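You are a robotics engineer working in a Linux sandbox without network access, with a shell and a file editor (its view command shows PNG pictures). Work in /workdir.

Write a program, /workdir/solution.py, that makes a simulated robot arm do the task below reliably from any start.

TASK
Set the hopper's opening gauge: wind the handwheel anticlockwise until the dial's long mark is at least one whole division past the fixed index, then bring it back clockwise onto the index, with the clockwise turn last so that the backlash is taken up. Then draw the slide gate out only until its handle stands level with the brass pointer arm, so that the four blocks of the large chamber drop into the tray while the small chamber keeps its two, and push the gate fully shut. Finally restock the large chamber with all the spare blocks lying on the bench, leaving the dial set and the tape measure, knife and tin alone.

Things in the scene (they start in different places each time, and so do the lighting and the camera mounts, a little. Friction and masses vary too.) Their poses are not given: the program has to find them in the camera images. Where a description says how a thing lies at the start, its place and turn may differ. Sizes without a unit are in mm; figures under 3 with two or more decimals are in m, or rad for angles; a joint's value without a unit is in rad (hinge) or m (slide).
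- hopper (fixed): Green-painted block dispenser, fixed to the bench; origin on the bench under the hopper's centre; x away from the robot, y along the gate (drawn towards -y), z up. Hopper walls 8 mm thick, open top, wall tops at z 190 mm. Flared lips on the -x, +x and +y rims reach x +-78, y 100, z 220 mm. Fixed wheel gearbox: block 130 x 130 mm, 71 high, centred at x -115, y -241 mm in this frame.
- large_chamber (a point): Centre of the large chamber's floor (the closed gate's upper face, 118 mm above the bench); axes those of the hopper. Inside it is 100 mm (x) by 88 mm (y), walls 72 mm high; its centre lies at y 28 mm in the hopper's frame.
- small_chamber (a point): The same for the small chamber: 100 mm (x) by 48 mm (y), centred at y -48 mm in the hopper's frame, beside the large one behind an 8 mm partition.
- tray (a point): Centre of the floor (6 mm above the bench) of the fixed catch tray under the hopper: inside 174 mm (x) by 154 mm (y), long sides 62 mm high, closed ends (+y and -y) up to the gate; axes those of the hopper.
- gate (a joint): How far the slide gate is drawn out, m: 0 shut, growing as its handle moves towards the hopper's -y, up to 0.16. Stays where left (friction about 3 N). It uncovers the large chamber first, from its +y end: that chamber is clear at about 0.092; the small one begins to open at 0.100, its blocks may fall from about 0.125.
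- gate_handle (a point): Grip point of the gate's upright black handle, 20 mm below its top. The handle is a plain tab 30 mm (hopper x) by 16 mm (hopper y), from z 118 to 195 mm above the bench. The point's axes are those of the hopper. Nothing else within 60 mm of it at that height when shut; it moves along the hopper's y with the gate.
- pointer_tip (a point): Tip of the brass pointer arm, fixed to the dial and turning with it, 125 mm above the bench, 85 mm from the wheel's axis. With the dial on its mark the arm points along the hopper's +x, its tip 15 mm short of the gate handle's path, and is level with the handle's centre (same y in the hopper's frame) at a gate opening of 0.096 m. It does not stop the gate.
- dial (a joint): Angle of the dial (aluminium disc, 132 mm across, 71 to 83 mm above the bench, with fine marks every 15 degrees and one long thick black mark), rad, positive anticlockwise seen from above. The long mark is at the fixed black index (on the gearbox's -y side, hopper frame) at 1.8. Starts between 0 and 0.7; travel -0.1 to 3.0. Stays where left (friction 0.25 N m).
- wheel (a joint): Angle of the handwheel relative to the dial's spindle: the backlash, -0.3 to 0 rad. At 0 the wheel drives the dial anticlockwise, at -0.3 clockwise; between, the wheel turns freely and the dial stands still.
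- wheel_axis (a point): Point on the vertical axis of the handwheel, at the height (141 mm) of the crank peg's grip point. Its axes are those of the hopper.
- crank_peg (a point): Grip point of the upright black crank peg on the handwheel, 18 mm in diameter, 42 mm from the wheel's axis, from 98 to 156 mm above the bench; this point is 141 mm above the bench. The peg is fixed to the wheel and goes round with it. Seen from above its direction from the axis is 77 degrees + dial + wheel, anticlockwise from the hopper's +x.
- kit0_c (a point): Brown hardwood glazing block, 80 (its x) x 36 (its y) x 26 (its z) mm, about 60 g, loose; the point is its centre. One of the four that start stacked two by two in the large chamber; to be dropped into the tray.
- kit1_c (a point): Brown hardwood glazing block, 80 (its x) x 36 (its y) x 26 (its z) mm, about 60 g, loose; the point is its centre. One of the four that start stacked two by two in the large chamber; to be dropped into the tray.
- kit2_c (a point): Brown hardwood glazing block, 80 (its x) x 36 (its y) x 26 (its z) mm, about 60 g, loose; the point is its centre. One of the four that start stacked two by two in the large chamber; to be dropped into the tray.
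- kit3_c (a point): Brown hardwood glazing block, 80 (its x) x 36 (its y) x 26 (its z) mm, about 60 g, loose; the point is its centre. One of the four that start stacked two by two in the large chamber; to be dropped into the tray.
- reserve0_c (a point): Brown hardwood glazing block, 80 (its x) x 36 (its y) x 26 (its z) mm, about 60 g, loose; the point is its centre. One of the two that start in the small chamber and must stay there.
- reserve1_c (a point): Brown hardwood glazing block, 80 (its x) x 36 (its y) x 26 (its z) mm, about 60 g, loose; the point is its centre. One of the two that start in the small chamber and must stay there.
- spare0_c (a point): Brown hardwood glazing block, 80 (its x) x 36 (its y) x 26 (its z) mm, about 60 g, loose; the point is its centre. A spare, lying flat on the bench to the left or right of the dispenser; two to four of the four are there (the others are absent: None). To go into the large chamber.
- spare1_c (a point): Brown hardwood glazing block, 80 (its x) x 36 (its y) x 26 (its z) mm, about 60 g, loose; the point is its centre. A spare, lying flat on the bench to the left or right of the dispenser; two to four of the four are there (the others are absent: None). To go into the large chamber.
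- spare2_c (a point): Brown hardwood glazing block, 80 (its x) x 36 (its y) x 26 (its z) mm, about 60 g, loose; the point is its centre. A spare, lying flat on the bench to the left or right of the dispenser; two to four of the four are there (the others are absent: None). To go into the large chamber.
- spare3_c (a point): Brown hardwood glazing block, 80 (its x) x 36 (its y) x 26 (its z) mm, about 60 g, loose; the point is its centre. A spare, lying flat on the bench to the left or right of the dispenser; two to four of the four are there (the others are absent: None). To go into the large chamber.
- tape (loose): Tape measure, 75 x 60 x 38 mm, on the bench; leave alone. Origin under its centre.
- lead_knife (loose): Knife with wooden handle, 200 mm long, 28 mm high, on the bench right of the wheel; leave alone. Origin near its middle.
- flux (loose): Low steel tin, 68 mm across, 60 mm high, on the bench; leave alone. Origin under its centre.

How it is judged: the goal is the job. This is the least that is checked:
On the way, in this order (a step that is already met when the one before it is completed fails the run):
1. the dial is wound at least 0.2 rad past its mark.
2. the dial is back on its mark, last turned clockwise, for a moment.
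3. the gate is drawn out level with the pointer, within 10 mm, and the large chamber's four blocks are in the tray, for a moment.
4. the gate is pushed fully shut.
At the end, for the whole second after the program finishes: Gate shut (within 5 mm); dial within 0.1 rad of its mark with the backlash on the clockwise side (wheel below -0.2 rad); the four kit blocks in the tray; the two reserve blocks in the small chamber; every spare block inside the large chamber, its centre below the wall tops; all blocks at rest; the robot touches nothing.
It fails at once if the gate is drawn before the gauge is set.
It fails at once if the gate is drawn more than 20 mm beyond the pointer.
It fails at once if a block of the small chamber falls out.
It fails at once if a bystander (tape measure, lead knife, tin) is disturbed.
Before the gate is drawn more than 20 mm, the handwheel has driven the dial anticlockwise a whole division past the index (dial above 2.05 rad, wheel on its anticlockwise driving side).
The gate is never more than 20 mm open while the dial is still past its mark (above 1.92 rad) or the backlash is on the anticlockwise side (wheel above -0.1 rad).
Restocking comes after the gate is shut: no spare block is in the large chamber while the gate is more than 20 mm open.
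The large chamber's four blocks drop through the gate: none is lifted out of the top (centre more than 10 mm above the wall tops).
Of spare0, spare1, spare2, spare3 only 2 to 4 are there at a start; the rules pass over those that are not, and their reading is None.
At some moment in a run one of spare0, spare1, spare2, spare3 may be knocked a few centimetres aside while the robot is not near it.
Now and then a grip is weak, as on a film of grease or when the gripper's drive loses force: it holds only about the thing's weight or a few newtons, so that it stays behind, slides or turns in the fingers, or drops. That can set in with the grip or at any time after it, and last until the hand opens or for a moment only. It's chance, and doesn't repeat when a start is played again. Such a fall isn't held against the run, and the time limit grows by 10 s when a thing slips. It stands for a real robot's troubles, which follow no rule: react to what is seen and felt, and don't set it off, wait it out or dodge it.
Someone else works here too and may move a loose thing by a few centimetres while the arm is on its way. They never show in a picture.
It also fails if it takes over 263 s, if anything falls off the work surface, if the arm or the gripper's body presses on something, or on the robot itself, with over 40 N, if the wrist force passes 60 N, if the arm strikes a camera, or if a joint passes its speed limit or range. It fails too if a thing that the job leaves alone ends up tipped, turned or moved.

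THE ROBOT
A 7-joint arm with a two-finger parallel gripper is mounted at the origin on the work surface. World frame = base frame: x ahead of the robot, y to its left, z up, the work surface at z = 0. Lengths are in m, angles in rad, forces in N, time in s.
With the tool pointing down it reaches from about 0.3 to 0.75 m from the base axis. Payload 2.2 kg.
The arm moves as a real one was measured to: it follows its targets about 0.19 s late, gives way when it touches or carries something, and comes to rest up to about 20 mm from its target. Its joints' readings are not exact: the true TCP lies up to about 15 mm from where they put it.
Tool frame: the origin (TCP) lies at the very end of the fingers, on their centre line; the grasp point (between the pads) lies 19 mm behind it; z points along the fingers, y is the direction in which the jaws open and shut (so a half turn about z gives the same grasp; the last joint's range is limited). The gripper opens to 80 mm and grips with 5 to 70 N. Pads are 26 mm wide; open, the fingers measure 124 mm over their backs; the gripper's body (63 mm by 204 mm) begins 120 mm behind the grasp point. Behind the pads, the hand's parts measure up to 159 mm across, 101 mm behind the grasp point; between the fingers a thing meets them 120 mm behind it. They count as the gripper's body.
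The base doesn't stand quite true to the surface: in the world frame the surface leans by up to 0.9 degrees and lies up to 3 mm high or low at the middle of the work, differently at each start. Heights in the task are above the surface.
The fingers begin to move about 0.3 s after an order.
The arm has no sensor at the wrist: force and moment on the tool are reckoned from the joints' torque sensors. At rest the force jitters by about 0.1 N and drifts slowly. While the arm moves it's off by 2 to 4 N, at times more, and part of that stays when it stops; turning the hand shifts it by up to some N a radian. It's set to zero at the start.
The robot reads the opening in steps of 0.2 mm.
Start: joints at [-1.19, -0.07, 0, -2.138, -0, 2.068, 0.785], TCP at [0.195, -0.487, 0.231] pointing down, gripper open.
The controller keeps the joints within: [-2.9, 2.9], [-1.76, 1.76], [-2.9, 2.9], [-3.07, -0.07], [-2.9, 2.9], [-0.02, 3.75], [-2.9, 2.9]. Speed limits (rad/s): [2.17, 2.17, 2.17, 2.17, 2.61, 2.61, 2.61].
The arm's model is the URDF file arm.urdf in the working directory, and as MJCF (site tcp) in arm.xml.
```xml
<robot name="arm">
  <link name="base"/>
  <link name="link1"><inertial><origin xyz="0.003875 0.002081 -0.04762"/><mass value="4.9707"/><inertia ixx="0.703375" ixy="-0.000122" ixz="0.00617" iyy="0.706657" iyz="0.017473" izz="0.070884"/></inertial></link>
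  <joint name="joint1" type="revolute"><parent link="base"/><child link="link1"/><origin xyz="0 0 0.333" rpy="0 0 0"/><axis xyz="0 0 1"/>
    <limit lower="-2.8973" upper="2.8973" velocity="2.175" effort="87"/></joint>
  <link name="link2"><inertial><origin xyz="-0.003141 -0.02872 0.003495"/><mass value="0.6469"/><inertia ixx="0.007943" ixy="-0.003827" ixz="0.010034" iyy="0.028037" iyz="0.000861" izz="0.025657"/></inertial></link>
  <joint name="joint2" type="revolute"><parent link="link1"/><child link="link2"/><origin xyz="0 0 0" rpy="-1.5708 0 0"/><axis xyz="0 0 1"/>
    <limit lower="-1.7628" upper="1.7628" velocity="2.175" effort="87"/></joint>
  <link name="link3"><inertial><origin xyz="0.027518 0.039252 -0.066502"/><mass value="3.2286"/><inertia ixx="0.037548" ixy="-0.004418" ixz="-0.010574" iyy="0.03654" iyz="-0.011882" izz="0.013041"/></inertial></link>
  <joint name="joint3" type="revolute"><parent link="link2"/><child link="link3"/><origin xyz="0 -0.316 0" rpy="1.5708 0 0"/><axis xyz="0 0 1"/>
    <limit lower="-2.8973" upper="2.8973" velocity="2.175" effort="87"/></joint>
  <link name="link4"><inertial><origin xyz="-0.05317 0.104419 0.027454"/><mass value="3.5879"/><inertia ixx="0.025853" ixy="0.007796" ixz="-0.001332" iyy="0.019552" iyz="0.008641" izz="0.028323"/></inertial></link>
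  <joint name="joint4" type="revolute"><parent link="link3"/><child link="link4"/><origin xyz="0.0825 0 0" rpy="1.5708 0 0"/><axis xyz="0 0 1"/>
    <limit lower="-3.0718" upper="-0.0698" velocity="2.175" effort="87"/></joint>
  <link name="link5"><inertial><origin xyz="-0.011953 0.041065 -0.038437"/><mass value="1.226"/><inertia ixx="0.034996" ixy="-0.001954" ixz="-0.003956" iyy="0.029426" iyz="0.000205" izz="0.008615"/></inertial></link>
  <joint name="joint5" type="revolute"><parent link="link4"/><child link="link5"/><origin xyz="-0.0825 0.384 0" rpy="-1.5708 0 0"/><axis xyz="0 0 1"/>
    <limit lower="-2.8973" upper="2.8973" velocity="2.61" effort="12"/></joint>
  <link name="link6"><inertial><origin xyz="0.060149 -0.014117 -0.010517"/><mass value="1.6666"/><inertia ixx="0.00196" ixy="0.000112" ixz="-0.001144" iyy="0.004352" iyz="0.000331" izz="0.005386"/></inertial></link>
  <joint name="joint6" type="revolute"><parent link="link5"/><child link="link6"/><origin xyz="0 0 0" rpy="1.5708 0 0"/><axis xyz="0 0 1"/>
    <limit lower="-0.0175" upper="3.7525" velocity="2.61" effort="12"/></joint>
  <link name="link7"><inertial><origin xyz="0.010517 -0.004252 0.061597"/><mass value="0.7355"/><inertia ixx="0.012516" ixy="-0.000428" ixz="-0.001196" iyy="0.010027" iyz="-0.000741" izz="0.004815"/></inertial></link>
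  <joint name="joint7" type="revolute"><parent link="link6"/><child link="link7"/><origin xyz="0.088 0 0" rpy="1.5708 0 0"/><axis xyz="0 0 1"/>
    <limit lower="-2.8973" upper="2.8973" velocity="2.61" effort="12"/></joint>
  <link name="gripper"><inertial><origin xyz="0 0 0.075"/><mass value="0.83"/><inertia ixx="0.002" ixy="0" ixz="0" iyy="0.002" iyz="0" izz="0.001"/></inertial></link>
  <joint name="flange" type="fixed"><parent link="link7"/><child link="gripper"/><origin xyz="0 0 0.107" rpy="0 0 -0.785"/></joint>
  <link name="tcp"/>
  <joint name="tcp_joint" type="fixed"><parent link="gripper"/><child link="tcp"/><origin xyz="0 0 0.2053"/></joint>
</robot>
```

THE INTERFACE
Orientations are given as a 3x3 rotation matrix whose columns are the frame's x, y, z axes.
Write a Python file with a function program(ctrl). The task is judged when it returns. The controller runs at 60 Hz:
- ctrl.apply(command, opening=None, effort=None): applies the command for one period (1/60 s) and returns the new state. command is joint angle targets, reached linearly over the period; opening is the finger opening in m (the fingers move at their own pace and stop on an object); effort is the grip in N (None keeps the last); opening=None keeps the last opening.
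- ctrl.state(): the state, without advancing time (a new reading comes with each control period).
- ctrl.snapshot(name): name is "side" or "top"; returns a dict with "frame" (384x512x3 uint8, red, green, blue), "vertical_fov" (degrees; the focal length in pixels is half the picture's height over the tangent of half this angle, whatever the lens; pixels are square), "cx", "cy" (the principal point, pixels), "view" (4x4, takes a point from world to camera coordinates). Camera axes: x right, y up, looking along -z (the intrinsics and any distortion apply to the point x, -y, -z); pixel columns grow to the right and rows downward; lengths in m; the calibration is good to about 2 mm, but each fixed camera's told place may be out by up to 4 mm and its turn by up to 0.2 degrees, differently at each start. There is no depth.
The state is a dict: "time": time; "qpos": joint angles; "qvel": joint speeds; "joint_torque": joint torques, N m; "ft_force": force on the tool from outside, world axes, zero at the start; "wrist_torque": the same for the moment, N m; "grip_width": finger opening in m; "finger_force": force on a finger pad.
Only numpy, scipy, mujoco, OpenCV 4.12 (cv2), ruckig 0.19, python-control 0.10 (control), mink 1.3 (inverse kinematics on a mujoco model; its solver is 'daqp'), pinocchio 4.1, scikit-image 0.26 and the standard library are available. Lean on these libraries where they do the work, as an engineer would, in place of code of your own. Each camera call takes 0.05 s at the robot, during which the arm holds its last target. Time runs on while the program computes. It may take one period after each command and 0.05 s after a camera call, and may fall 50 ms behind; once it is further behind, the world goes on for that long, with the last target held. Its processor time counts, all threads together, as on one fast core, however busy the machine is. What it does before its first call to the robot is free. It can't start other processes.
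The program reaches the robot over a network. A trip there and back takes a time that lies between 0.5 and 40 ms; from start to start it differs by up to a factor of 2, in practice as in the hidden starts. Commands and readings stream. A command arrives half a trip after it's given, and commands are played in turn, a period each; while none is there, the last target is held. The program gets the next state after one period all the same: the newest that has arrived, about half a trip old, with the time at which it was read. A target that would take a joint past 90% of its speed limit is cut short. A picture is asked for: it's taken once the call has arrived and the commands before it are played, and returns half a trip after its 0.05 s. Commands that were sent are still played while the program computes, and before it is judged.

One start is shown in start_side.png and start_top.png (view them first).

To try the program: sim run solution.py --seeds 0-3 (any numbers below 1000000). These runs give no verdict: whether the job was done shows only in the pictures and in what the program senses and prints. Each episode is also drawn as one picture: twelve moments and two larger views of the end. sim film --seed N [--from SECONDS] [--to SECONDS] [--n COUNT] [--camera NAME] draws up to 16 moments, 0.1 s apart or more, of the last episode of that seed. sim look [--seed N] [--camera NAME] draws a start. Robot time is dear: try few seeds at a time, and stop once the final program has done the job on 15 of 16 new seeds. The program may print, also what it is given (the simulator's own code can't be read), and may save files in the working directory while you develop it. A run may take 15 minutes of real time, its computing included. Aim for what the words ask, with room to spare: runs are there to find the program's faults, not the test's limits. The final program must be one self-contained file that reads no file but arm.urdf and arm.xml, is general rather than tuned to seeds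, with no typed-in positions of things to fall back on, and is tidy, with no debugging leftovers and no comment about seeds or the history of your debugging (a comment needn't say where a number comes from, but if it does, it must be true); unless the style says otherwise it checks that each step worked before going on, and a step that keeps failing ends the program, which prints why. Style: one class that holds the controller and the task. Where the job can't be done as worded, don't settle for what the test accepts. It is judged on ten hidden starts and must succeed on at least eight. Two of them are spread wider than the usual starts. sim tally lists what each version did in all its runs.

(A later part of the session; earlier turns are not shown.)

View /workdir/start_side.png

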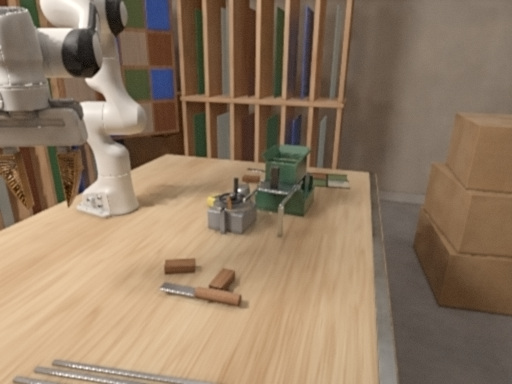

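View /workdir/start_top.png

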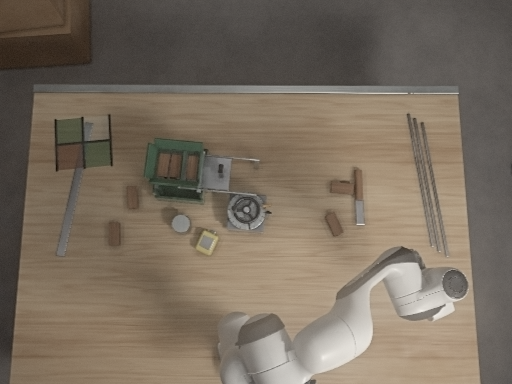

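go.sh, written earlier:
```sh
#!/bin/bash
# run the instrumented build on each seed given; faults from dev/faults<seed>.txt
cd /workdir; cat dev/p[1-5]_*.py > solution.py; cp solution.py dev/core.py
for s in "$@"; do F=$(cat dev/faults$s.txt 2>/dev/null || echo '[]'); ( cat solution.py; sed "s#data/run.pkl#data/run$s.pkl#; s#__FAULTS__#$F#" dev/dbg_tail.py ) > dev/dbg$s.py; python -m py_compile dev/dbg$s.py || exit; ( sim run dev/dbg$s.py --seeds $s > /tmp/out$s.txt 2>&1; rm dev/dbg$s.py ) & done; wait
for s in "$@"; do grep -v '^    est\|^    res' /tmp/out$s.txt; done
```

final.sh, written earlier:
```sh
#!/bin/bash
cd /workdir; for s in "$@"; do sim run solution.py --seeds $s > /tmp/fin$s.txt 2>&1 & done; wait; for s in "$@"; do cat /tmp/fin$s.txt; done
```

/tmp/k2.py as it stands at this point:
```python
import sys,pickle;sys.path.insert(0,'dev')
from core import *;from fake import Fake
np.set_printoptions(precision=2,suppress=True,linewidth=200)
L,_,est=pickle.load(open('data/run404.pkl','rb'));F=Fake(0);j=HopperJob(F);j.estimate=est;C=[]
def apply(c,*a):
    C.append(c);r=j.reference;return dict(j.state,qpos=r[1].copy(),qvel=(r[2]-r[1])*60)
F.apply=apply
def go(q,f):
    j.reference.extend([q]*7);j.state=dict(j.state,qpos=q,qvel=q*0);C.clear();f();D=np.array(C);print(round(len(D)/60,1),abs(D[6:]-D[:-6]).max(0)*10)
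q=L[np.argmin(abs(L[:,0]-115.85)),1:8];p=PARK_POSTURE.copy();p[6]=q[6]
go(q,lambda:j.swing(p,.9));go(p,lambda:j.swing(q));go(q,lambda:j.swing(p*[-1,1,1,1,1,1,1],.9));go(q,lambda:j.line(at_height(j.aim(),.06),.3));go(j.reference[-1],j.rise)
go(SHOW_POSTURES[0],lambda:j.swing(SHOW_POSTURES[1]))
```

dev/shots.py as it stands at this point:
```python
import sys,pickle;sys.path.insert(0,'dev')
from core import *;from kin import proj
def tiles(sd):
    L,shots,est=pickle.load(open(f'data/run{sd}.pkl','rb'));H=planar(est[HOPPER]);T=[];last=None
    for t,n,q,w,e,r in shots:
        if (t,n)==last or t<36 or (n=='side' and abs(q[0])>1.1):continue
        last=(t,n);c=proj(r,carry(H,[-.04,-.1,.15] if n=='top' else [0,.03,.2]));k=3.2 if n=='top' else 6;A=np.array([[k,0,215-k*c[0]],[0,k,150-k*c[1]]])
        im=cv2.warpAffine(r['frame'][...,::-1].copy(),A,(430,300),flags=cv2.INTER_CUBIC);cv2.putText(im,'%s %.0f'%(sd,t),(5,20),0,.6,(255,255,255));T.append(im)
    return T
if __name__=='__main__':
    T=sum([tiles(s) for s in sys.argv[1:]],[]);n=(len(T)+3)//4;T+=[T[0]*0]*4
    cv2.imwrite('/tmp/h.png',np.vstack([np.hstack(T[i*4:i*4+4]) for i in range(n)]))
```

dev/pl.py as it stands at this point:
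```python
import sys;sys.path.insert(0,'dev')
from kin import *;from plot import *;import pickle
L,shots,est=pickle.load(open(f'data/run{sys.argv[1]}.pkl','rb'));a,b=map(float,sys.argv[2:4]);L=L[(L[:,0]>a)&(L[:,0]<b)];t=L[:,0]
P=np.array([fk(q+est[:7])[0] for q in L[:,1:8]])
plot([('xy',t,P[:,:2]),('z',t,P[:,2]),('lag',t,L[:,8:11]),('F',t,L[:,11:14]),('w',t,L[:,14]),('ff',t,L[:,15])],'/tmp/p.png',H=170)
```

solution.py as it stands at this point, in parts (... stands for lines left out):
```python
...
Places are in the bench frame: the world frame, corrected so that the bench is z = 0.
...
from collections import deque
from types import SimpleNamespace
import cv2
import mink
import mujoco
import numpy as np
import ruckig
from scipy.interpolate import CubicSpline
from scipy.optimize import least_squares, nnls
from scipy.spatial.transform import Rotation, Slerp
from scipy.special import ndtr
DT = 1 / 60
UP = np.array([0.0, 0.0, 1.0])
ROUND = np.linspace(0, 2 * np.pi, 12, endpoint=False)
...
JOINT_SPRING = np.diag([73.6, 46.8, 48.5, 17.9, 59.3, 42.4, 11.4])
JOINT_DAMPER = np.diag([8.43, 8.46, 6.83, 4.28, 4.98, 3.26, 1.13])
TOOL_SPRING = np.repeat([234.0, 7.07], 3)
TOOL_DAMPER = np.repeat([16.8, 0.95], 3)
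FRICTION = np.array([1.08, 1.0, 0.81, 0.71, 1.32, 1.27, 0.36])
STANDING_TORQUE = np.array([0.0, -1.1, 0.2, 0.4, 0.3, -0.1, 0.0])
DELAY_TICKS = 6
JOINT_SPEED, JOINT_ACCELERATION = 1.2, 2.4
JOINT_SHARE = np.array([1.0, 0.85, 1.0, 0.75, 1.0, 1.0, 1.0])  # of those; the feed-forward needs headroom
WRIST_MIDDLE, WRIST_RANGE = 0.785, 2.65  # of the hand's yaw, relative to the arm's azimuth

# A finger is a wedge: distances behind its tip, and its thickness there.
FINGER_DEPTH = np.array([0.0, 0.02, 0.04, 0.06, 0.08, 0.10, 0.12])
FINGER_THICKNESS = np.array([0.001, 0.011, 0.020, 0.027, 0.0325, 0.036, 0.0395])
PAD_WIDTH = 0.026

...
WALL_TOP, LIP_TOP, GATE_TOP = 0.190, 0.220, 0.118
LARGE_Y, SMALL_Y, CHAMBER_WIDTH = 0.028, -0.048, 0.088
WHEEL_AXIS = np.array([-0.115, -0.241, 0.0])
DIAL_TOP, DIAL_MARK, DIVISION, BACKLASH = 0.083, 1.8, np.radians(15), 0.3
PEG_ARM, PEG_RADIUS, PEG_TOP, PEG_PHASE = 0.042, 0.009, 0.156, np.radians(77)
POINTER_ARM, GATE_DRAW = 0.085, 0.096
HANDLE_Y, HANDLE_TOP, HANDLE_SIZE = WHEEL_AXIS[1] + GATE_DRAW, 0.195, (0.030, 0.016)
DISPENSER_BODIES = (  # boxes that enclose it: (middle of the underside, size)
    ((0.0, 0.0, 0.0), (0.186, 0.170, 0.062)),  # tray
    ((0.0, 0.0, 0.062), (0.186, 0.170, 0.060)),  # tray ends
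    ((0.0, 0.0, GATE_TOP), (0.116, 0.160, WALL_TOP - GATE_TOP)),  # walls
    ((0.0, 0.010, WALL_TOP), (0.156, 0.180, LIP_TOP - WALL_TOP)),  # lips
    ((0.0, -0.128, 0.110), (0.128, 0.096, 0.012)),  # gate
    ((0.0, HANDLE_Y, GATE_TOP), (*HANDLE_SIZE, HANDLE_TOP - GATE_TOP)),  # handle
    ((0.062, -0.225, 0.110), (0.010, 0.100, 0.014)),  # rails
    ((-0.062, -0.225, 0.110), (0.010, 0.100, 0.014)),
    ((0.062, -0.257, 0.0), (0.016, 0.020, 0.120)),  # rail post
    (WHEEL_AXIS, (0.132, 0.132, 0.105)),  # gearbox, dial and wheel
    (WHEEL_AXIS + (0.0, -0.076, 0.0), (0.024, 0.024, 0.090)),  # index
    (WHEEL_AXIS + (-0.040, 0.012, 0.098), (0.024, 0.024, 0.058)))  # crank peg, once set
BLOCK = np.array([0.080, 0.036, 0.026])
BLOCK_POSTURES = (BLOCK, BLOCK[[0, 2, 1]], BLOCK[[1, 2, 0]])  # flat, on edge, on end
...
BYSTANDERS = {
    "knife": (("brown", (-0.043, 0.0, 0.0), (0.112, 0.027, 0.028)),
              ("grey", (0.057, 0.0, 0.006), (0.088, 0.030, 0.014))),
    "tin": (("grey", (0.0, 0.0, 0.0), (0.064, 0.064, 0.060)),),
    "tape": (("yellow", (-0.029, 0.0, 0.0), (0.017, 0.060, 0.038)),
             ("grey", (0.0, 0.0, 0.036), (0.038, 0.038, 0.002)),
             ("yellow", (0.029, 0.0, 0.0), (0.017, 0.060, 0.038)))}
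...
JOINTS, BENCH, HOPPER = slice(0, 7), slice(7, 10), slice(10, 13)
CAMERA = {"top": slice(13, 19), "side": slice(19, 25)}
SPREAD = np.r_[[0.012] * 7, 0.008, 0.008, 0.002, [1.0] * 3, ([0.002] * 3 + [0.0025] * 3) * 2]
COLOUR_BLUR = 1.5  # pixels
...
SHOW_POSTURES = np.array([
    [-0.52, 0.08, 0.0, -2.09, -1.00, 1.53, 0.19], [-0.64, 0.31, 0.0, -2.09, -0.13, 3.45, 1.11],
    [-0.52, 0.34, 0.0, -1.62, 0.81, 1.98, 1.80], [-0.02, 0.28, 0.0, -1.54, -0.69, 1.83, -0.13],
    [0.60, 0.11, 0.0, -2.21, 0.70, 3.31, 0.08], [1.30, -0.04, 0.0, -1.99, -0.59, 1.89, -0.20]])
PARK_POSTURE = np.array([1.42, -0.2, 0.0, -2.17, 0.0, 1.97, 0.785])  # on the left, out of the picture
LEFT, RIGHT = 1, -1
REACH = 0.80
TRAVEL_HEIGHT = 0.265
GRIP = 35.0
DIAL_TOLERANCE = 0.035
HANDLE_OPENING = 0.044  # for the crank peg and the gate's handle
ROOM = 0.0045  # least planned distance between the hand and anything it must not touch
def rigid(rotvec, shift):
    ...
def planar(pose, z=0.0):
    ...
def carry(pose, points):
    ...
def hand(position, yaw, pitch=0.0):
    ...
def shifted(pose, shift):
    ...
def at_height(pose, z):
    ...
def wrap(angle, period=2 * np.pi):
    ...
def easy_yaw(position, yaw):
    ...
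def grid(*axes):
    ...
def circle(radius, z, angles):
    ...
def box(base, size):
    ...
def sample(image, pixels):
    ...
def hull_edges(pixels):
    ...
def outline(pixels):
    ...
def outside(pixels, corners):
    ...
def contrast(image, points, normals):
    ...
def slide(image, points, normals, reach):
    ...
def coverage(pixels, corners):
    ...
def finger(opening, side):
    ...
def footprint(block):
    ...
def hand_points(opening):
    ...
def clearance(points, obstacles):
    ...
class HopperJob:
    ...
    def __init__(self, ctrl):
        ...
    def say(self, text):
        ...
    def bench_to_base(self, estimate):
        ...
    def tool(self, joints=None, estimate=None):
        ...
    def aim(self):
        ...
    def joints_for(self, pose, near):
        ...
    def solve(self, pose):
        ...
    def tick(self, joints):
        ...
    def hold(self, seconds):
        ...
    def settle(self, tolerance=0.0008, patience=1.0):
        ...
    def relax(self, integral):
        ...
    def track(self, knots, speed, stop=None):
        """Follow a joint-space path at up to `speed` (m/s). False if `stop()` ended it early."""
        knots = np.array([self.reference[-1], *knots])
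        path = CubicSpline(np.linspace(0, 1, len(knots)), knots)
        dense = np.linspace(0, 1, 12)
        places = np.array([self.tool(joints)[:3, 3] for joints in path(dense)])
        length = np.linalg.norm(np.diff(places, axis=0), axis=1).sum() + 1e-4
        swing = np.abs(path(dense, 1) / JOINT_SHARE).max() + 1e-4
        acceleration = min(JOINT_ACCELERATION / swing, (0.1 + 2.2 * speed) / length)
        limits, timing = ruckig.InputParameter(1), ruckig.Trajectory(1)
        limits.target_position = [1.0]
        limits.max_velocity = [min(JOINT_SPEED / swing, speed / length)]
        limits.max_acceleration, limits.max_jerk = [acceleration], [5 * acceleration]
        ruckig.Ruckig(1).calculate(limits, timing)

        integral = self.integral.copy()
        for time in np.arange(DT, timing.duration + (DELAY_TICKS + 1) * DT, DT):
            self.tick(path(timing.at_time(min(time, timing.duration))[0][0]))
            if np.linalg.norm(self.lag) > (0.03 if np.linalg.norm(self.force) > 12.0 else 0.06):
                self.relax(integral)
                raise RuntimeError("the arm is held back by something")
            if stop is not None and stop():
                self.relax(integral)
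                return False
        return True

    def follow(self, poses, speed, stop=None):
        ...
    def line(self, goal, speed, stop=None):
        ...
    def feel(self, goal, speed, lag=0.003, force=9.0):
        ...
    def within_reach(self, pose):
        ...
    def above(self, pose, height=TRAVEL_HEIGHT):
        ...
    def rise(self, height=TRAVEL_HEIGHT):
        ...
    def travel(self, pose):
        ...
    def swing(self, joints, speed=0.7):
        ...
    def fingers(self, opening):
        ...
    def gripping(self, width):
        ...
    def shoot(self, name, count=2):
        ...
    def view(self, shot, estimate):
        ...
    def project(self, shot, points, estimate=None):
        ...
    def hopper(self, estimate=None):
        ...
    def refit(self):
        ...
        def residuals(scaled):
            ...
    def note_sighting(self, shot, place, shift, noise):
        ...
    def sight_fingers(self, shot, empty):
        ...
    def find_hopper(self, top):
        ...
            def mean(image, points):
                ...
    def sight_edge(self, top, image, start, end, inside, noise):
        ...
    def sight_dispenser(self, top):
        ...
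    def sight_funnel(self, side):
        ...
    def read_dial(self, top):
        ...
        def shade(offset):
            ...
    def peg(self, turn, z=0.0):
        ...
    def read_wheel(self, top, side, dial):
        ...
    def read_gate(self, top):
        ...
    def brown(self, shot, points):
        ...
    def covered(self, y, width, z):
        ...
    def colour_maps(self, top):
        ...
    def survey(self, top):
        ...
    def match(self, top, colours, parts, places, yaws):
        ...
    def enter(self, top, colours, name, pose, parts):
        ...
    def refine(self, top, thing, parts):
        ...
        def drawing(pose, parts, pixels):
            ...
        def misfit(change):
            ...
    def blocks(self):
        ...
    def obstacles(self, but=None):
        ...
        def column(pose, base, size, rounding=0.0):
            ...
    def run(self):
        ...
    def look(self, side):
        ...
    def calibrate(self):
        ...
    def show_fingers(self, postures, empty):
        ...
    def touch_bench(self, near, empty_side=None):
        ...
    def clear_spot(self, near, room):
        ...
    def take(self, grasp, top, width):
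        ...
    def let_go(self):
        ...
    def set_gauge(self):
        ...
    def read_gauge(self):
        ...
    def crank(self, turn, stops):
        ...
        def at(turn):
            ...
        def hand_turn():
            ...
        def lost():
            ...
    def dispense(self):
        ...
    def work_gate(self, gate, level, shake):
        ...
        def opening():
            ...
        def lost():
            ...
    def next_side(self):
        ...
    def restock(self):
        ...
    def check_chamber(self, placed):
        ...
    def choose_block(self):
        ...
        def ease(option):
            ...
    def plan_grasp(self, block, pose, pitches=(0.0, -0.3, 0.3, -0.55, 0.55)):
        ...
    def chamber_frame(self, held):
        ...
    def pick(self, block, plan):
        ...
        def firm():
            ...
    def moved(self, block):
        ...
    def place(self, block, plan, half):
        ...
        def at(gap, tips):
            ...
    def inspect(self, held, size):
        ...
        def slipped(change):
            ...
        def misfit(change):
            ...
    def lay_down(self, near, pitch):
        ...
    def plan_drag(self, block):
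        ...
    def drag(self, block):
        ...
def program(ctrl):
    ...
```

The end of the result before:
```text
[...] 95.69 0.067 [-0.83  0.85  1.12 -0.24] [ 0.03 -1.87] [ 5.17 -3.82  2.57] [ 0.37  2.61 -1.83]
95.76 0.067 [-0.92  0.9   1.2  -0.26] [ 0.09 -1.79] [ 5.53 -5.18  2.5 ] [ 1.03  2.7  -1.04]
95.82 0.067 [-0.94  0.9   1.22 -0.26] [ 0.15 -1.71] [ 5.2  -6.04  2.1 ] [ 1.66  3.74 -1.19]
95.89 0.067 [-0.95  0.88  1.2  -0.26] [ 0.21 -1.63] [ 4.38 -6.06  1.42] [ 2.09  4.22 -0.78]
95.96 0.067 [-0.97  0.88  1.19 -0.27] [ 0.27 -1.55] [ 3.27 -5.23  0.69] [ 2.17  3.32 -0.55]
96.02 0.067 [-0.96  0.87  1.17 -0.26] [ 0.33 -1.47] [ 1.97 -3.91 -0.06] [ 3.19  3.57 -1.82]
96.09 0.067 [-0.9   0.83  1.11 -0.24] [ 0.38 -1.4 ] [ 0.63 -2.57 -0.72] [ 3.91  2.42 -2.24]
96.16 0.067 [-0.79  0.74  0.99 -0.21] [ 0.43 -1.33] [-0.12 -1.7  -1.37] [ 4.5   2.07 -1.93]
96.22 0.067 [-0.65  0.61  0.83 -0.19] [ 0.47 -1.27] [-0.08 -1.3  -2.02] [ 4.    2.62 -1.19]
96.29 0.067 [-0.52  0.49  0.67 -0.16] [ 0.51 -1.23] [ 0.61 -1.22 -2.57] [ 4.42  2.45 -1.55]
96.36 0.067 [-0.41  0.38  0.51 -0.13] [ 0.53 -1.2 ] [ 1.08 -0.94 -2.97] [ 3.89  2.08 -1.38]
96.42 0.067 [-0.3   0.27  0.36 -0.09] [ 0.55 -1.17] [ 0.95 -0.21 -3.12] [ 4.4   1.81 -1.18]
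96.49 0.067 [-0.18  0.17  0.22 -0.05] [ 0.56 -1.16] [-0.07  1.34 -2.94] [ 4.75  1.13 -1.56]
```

```bash
cd /workdir && python - <<'E'
exec(open('/tmp/sub.py').read())
sub('dev/p1_head.py',("JOINT_SPEED, JOINT_ACCELERATION = 1.2, 2.4\nJOINT_SHARE = np.array([1.0, 0.85, 1.0, 0.75, 1.0, 1.0, 1.0])  # of those; the feed-forward needs headroom\n","JOINT_SPEED = np.array([1.2, 1.0, 1.2, 0.85, 1.2, 1.2, 1.2])  # a stretched elbow cannot follow faster\nJOINT_ACCELERATION = 2.4\n"))
sub('dev/p2_motion.py',("swing = np.abs(path(dense, 1) / JOINT_SHARE).max() + 1e-4","swing = np.abs(path(dense, 1)).max(0) + 1e-4"),
("JOINT_ACCELERATION / swing,","JOINT_ACCELERATION / swing.max(),"),("min(JOINT_SPEED / swing, speed / length)","min(*JOINT_SPEED / swing, speed / length)"))
E
cat dev/p[1-5]_*.py > solution.py; cp solution.py dev/core.py; python /tmp/k2.py && dev/go.sh 404 | tail -14; python - <<'E'
import pickle,numpy as np
L=pickle.load(open('data/run404.pkl','rb'))[0];n=np.linalg.norm(L[:,8:11],axis=1)*1000;o=[]
for _ in range(5):
    k=n.argmax();o.append((float(L[k,0].round(1)),float(n[k].round(1))));n[max(k-90,0):k+90]=0
print(o)
E
```

```text
2.2 [0.52 0.69 0.08 1.   0.08 0.27 0.06]
2.2 [0.51 0.69 0.04 0.93 0.17 0.51 0.07]
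2.5 [1.21 0.6  0.12 0.85 0.19 0.43 0.11]
1.8 [0.   0.27 0.01 0.63 0.04 0.51 0.07]
1.7 [0.03 0.33 0.03 0.82 0.04 0.53 0.06]
3.2 [0.14 0.35 0.11 0.27 0.51 1.17 0.62]
    [ 89.3 s] taking the block at [ 0.587 -0.301  2.689]
    [102.4 s]   in hand [-4.6  0.  -3.3] 0.03
    [107.5 s] 1 of 2 spares on the bench
    [107.5 s] sliding the block at [0.591 0.425 0.658] by [0.01  0.017]
    [114.9 s] the block is no longer there
    [118.3 s] 1 of 2 spares on the bench
    [118.3 s] sliding the block at [0.611 0.405 0.588] by [0.   0.04]
    [132.5 s] 1 of 2 spares on the bench
    [132.5 s] taking the block at [0.617 0.447 0.591]
    [147.6 s]   in hand [-5.9 -0.   0.2] 0.04
    [153.3 s] 0 of 2 spares on the bench
    [153.3 s] done: dial at 1.820, gate 1.0 mm open
seed 404 drawn, picture: /workdir/pics/film_130_404.png
1 run
[(127.4, 15.6), (120.4, 8.0), (109.3, 8.0), (58.6, 7.9), (77.1, 7.2)]
```

```bash
cd /workdir && md5sum solution.py; for g in "500 501 502 503" "504 505 506 507"; do dev/final.sh $g | grep -v "spares on\|taking\|^1 run\|printed\|drawn,"; done; sim tally | tail -1
```

```text
ce101d4678dba84f88c3755e14915f44  solution.py
seed 500: ran (147.86 s, 1.6 s of it while the program computed)
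  peaks (forces smoothed over 0.04 s; joint_speed as a share of its limit): {'wrist_N': 10.71, 'joint_speed': 0.57}; upsets: ['spare0 was moved 22 mm at 4.2 s']
    [ 39.8 s] hopper at [0.642 0.202 0.002], 4 spares
    [ 39.8 s] dial at 0.056, wheel at -0.08
    [ 54.6 s] wheel wound to [2.326 1.48 ]
    [ 57.7 s] dial at 1.781, wheel at -0.27
    [ 67.7 s] gate drawn 97.2 mm, pointer at 97.6 mm
    [ 76.1 s] gate -1.0 mm open, large chamber 0% covered
    [146.3 s] done: dial at 1.772, gate -1.5 mm open
seed 501: ran (167.74 s, 1.88 s of it while the program computed)
  peaks (forces smoothed over 0.04 s; joint_speed as a share of its limit): {'wrist_N': 11.95, 'joint_speed': 0.57}; upsets: ['spare3 knocked at 11.5 s']
    [ 39.7 s] hopper at [0.574 0.047 0.063], 4 spares
    [ 39.7 s] dial at 0.421, wheel at -0.14
    [ 54.4 s] wheel wound to [2.326 1.477]
    [ 57.7 s] dial at 1.784, wheel at -0.31
    [ 67.8 s] gate drawn 98.7 mm, pointer at 97.3 mm
    [ 76.5 s] gate -1.0 mm open, large chamber 0% covered
    [120.5 s] the grip is weak
    [159.3 s] the block sits 9 mm and 0.00 rad off in the fingers
    [166.2 s] done: dial at 1.784, gate -1.0 mm open
seed 502: ran (149.57 s, 1.77 s of it while the program computed)
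  peaks (forces smoothed over 0.04 s; joint_speed as a share of its limit): {'wrist_N': 10.5, 'joint_speed': 0.58}; upsets: ['spare0 knocked at 47.1 s', 'spare0 was moved 20 mm at 47.3 s']
    [ 40.4 s] hopper at [0.659 0.098 0.026], 4 spares
    [ 40.4 s] dial at 0.379, wheel at -0.22
    [ 56.0 s] wheel wound to [2.324 1.479]
    [ 59.2 s] dial at 1.784, wheel at -0.29
    [ 69.3 s] gate drawn 97.2 mm, pointer at 97.3 mm
    [ 77.8 s] gate 0.0 mm open, large chamber 0% covered
    [148.0 s] done: dial at 1.784, gate 0.0 mm open
seed 503: ran (148.96 s, 1.56 s of it while the program computed)
  peaks (forces smoothed over 0.04 s; joint_speed as a share of its limit): {'wrist_N': 10.06, 'joint_speed': 0.57}; upsets: ['spare3 knocked at 47.2 s']
    [ 40.0 s] hopper at [ 0.655 -0.019  0.052], 4 spares
    [ 40.0 s] dial at 0.464, wheel at -0.25
    [ 56.1 s] wheel wound to [2.328 1.48 ]
    [ 59.5 s] dial at 1.812, wheel at -0.32
    [ 69.9 s] gate drawn 95.1 mm, pointer at 95.0 mm
    [ 78.5 s] gate 0.0 mm open, large chamber 0% covered
    [147.4 s] done: dial at 1.815, gate 0.0 mm open
seed 504: ran (130.5 s, 1.23 s of it while the program computed)
  peaks (forces smoothed over 0.04 s; joint_speed as a share of its limit): {'wrist_N': 11.26, 'joint_speed': 0.58}; upsets: ['spare0 knocked at 45.1 s']
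    [ 40.0 s] hopper at [0.613 0.085 0.118], 3 spares
    [ 40.0 s] dial at 0.680, wheel at -0.24
    [ 54.9 s] wheel wound to [2.327 1.476]
    [ 58.2 s] dial at 1.798, wheel at -0.28
    [ 68.2 s] gate drawn 96.3 mm, pointer at 96.1 mm
    [ 76.7 s] gate 1.0 mm open, large chamber 0% covered
    [128.9 s] done: dial at 1.799, gate 1.0 mm open
seed 505: ran (161.0 s, 1.86 s of it while the program computed)
  peaks (forces smoothed over 0.04 s; joint_speed as a share of its limit): {'wrist_N': 10.81, 'joint_speed': 0.57}; upsets: ['spare3 knocked at 22.8 s']
    [ 40.7 s] hopper at [0.614 0.111 0.203], 4 spares
    [ 40.7 s] dial at 0.154, wheel at -0.12
    [ 55.4 s] wheel wound to [2.325 1.477]
    [ 58.5 s] dial at 1.777, wheel at -0.28
    [ 68.6 s] gate drawn 98.1 mm, pointer at 98.0 mm
    [ 77.1 s] gate 0.0 mm open, large chamber 0% covered
    [ 85.1 s] the grip is weak
    [159.5 s] done: dial at 1.777, gate 0.0 mm open
seed 506: ran (163.51 s, 1.97 s of it while the program computed)
  peaks (forces smoothed over 0.04 s; joint_speed as a share of its limit): {'wrist_N': 13.51, 'joint_speed': 0.57}; upsets: ['spare3 knocked at 29.8 s', 'spare0 was moved 34 mm at 79.4 s']
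    [ 39.7 s] hopper at [ 0.617 -0.002 -0.012], 4 spares
    [ 39.7 s] dial at 0.143, wheel at -0.27
    [ 54.4 s] wheel wound to [2.325 1.474]
    [ 57.8 s] dial at 1.812, wheel at -0.32
    [ 67.9 s] gate drawn 95.3 mm, pointer at 95.0 mm
    [ 76.5 s] gate 0.0 mm open, large chamber 0% covered
    [130.8 s] sliding the block at [ 0.414 -0.3    1.549] by [-0.015 -0.026]
    [161.9 s] done: dial at 1.812, gate 0.0 mm open
seed 507: ran (134.42 s, 1.45 s of it while the program computed)
  peaks (forces smoothed over 0.04 s; joint_speed as a share of its limit): {'wrist_N': 11.21, 'joint_speed': 0.57}; upsets: ['spare2 knocked at 13.0 s']
    [ 40.4 s] hopper at [0.684 0.019 0.038], 3 spares
    [ 40.4 s] dial at 0.596, wheel at -0.10
    [ 54.7 s] wheel wound to [2.329 1.471]
    [ 58.0 s] dial at 1.787, wheel at -0.33
    [ 68.3 s] gate drawn 97.5 mm, pointer at 97.1 mm
    [ 76.9 s] gate 0.0 mm open, large chamber 0% covered
    [132.8 s] done: dial at 1.787, gate 0.0 mm open
version 39, solution.py as it stands: 8 runs, on seeds 500-507; peak wrist force 14 N, highest fall 69 mm, largest shift of a thing to be left alone 0 mm
```

```bash
cd /workdir && for g in "508 509 510 511" "512 513 514 515"; do dev/final.sh $g | grep -v "spares on\|taking\|^1 run\|printed\|drawn,"; done; sim tally | tail -1
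```

```text
seed 508: ran (114.78 s, 1.2 s of it while the program computed)
  peaks (forces smoothed over 0.04 s; joint_speed as a share of its limit): {'wrist_N': 11.37, 'joint_speed': 0.57}; upsets: ['spare1 was moved 34 mm at 4.0 s']
    [ 40.4 s] hopper at [0.577 0.103 0.166], 2 spares
    [ 40.4 s] dial at 0.180, wheel at -0.06
    [ 55.4 s] wheel wound to [2.326 1.478]
    [ 58.7 s] dial at 1.790, wheel at -0.34
    [ 68.7 s] gate drawn 96.8 mm, pointer at 96.8 mm
    [ 77.1 s] gate -1.0 mm open, large chamber 0% covered
    [113.2 s] done: dial at 1.794, gate -1.0 mm open
seed 509: ran (164.48 s, 1.78 s of it while the program computed)
  peaks (forces smoothed over 0.04 s; joint_speed as a share of its limit): {'wrist_N': 11.33, 'joint_speed': 0.58}; upsets: ['spare1 knocked at 15.6 s']
    [ 40.5 s] hopper at [0.587 0.147 0.085], 4 spares
    [ 40.5 s] dial at 0.485, wheel at -0.13
    [ 55.5 s] wheel wound to [2.325 1.477]
    [ 58.7 s] dial at 1.810, wheel at -0.31
    [ 68.6 s] gate drawn 95.8 mm, pointer at 95.1 mm
    [ 77.1 s] gate -0.5 mm open, large chamber 0% covered
    [140.9 s] the grip is weak
    [162.9 s] done: dial at 1.810, gate -0.5 mm open
seed 510: ran (152.82 s, 1.57 s of it while the program computed)
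  peaks (forces smoothed over 0.04 s; joint_speed as a share of its limit): {'wrist_N': 11.09, 'joint_speed': 0.57}; upsets: ['spare3 knocked at 37.1 s']
    [ 40.2 s] hopper at [0.551 0.108 0.014], 4 spares
    [ 40.2 s] dial at 0.393, wheel at -0.13
    [ 54.9 s] wheel wound to [2.326 1.474]
    [ 58.1 s] dial at 1.800, wheel at -0.30
    [ 68.0 s] gate drawn 95.9 mm, pointer at 96.0 mm
    [ 76.4 s] gate -0.5 mm open, large chamber 0% covered
    [151.2 s] done: dial at 1.802, gate -0.5 mm open
seed 511: ran (157.61 s, 1.63 s of it while the program computed)
  peaks (forces smoothed over 0.04 s; joint_speed as a share of its limit): {'wrist_N': 11.19, 'joint_speed': 0.58}
    [ 39.4 s] hopper at [0.651 0.063 0.171], 3 spares
    [ 39.4 s] dial at 0.142, wheel at -0.13
    [ 55.2 s] wheel wound to [2.324 1.482]
    [ 58.5 s] dial at 1.791, wheel at -0.32
    [ 68.7 s] gate drawn 96.7 mm, pointer at 96.8 mm
    [ 77.2 s] gate -0.5 mm open, large chamber 0% covered
    [ 85.6 s] the grip is weak
    [134.8 s] the grip is weak
    [156.0 s] done: dial at 1.791, gate -0.5 mm open
seed 512: ran (113.6 s, 1.08 s of it while the program computed)
  peaks (forces smoothed over 0.04 s; joint_speed as a share of its limit): {'wrist_N': 11.58, 'joint_speed': 0.57}; upsets: ['spare1 knocked at 45.4 s']
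    [ 39.8 s] hopper at [ 0.605  0.278 -0.049], 2 spares
    [ 39.8 s] dial at 0.604, wheel at -0.19
    [ 53.6 s] wheel wound to [2.328 1.474]
    [ 56.5 s] dial at 1.780, wheel at -0.28
    [ 66.5 s] gate drawn 97.8 mm, pointer at 97.7 mm
    [ 74.8 s] gate 0.5 mm open, large chamber 0% covered
    [112.0 s] done: dial at 1.779, gate 0.5 mm open
seed 513: ran (165.37 s, 2.11 s of it while the program computed)
  peaks (forces smoothed over 0.04 s; joint_speed as a share of its limit): {'wrist_N': 11.62, 'joint_speed': 0.57}; upsets: ['spare0 was moved 31 mm at 78.4 s']
    [ 39.9 s] hopper at [0.584 0.103 0.005], 4 spares
    [ 39.9 s] dial at 0.498, wheel at -0.06
    [ 54.2 s] wheel wound to [2.325 1.478]
    [ 57.5 s] dial at 1.780, wheel at -0.28
    [ 67.4 s] gate drawn 98.6 mm, pointer at 97.7 mm
    [ 75.9 s] gate 0.5 mm open, large chamber 0% covered
    [ 81.2 s] the fingers came down on something
    [110.3 s] the block is not in the fingers
    [163.8 s] done: dial at 1.780, gate 0.5 mm open
seed 514: ran (169.16 s, 1.57 s of it while the program computed)
  peaks (forces smoothed over 0.04 s; joint_speed as a share of its limit): {'wrist_N': 11.58, 'joint_speed': 0.57}
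    [ 39.9 s] hopper at [0.614 0.115 0.003], 4 spares
    [ 39.9 s] dial at 0.099, wheel at -0.25
    [ 55.2 s] wheel wound to [2.325 1.478]
    [ 58.4 s] dial at 1.778, wheel at -0.28
    [ 68.4 s] gate drawn 98.7 mm, pointer at 97.8 mm
    [ 77.0 s] gate -1.0 mm open, large chamber 0% covered
    [137.9 s] the grip is weak
    [137.9 s] laying the block down to take it afresh
    [167.6 s] done: dial at 1.778, gate -1.0 mm open
seed 515: ran (161.32 s, 1.53 s of it while the program computed)
  peaks (forces smoothed over 0.04 s; joint_speed as a share of its limit): {'wrist_N': 11.16, 'joint_speed': 0.58}; upsets: ['spare1 knocked at 34.4 s']
    [ 40.8 s] hopper at [0.652 0.153 0.177], 4 spares
    [ 40.8 s] dial at 0.509, wheel at -0.21
    [ 55.9 s] wheel wound to [2.326 1.482]
    [ 59.0 s] dial at 1.765, wheel at -0.25
    [ 69.1 s] gate drawn 98.8 mm, pointer at 98.9 mm
    [ 77.6 s] gate -0.5 mm open, large chamber 0% covered
    [139.4 s] the grip is weak
    [159.8 s] done: dial at 1.765, gate -0.5 mm open
version 39, solution.py as it stands: 16 runs, on seeds 500-515; peak wrist force 14 N, highest fall 72 mm, largest shift of a thing to be left alone 0 mm
```

```bash
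cd /workdir && python - <<'E'
import cv2,numpy as np,re
T=[]
for s in range(500,516):
    t=open(f'/tmp/fin{s}.txt').read();im=cv2.imread(re.search(r'picture: (\S+)',t)[1]);top,side=im[675:,:600],im[675:,600:]
    def ctr(i,roi):
        f=i.astype(float);g=(f[...,1]-f[...,2])/(f.sum(2)+30)>.025;m=np.zeros_like(g);m[roi]=g[roi];y,x=np.nonzero(m);return np.median(x),np.median(y)
    x,y=ctr(top,np.s_[120:260,165:340]);u,v=ctr(side,np.s_[185:290,270:420])
    a=cv2.warpAffine(top,np.array([[3.2,0,110-3.2*x],[0,3.2,110-3.2*y]]),(230,240),flags=cv2.INTER_CUBIC);b=cv2.warpAffine(side,np.array([[2.6,0,115-2.6*u],[0,2.6,135-2.6*v]]),(230,240),flags=cv2.INTER_CUBIC)
    p=(255*(np.hstack([a,b])/255)**.75).astype('uint8');cv2.putText(p,f"{s} n={re.search(r'(.) spares',t)[1]}",(3,16),0,.55,(0,255,255),2);T.append(p)
cv2.imwrite('/tmp/h.png',np.vstack([np.hstack(T[i:i+4]) for i in range(0,16,4)]))
cv2.imwrite('/tmp/p.png',np.vstack([np.hstack([cv2.imread(re.search(r'picture: (\S+)',open(f'/tmp/fin{s}.txt').read())[1])[775:1050,70:530] for s in range(i,i+4)]) for i in range(500,516,4)]))
E
grep -h -A1 "not in the fingers" /tmp/fin513.txt; grep "taking\|fingers" /tmp/fin513.txt; md5sum solution.py; grep -n -i "seed\|debug\|dbg\|open(" solution.py
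```

View /tmp/h.png

View /tmp/p.png

```text
    [110.3 s] the block is not in the fingers
    [112.4 s] 3 of 4 spares on the bench
    [ 75.9 s] taking the block at [0.517 0.306 0.925]
    [ 81.2 s] the fingers came down on something
    [ 84.1 s] taking the block at [0.534 0.45  1.464]
    [101.4 s] taking the block at [0.488 0.31  0.874]
    [110.3 s] the block is not in the fingers
    [112.4 s] taking the block at [0.489 0.314 0.819]
    [129.2 s] taking the block at [ 0.462 -0.316  1.937]
    [146.0 s] taking the block at [ 0.538 -0.472  2.01 ]
ce101d4678dba84f88c3755e14915f44  solution.py
```

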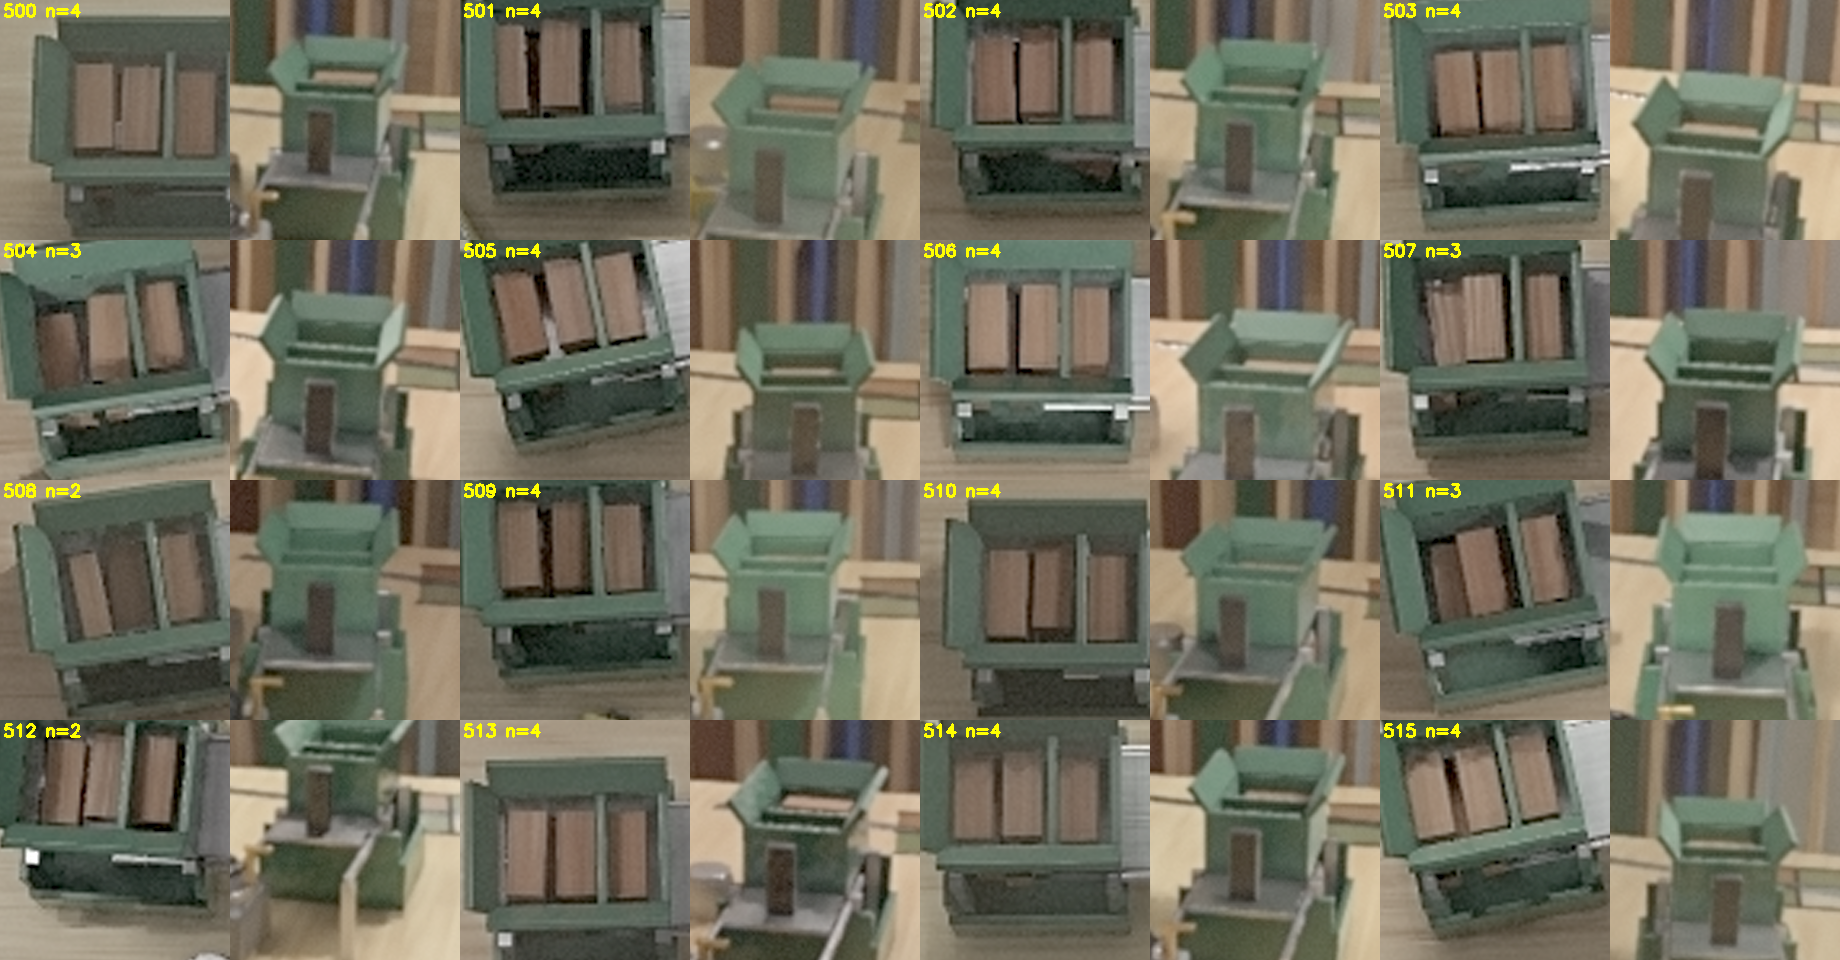

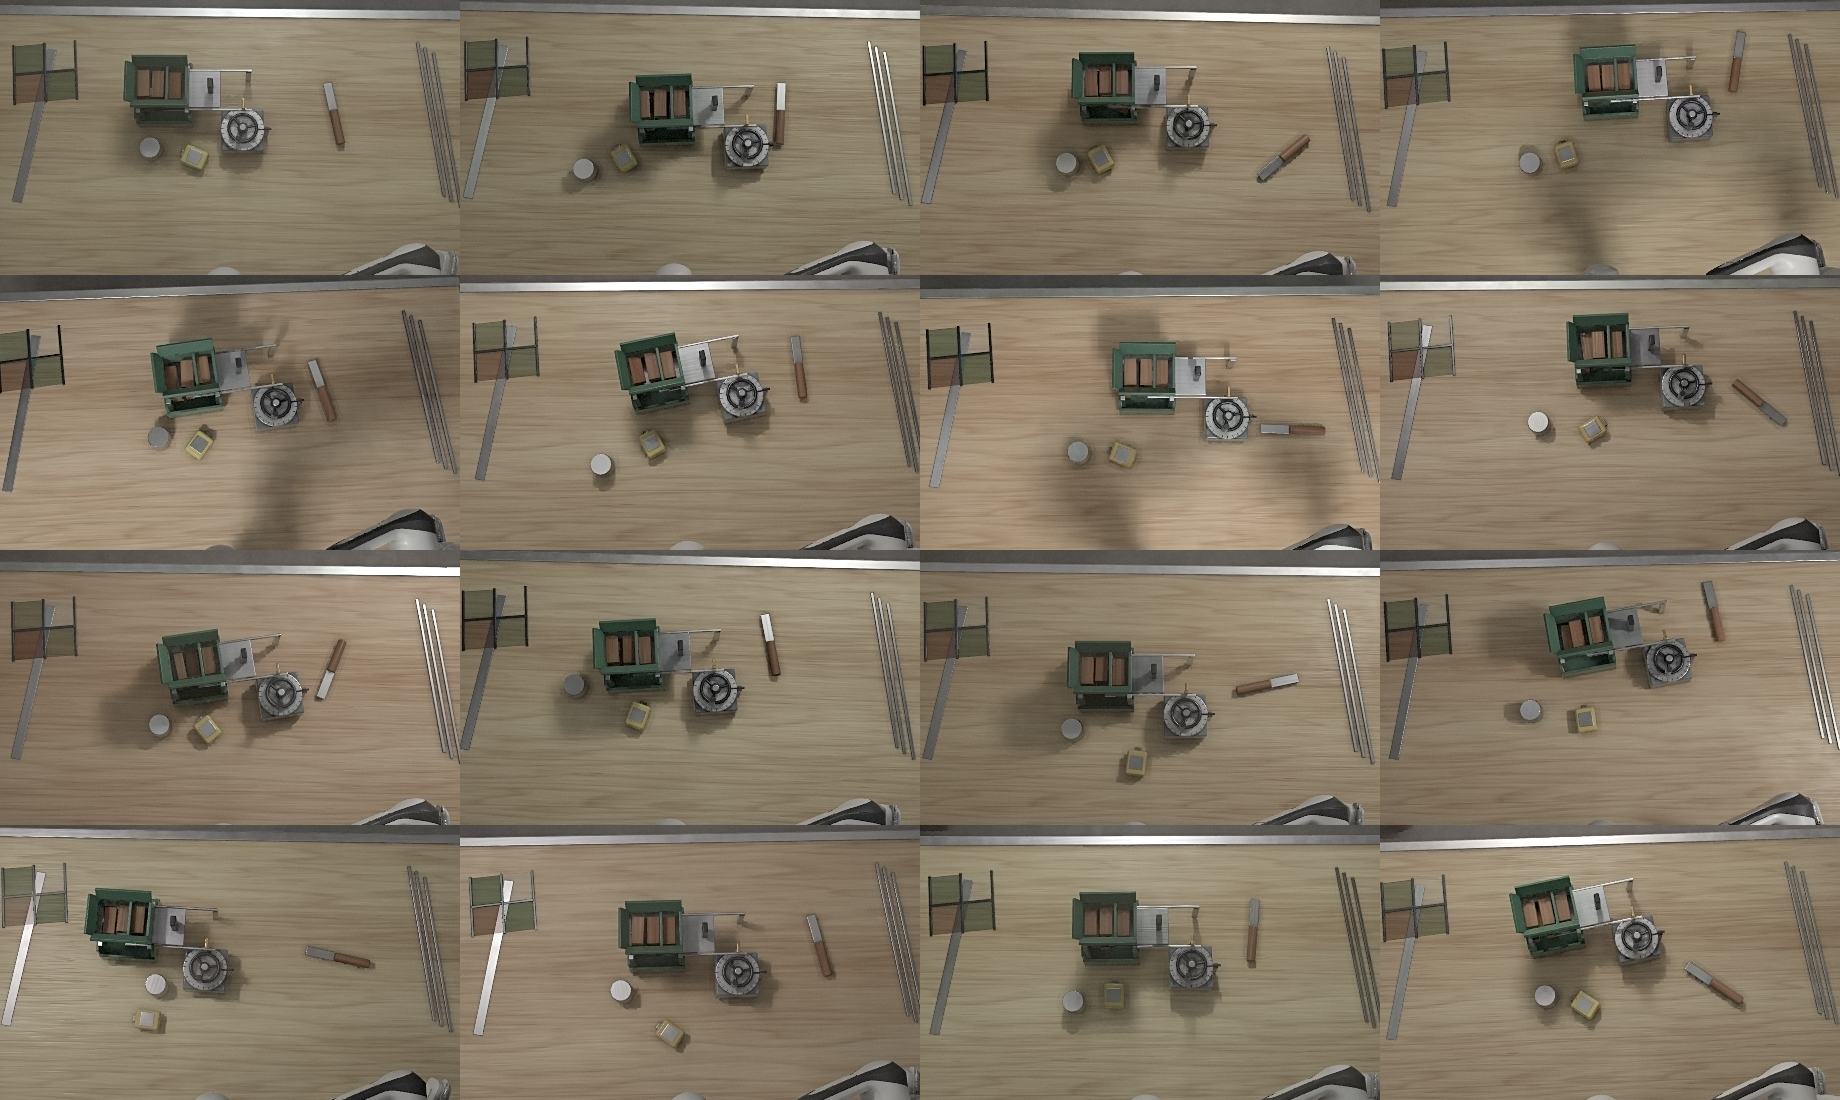

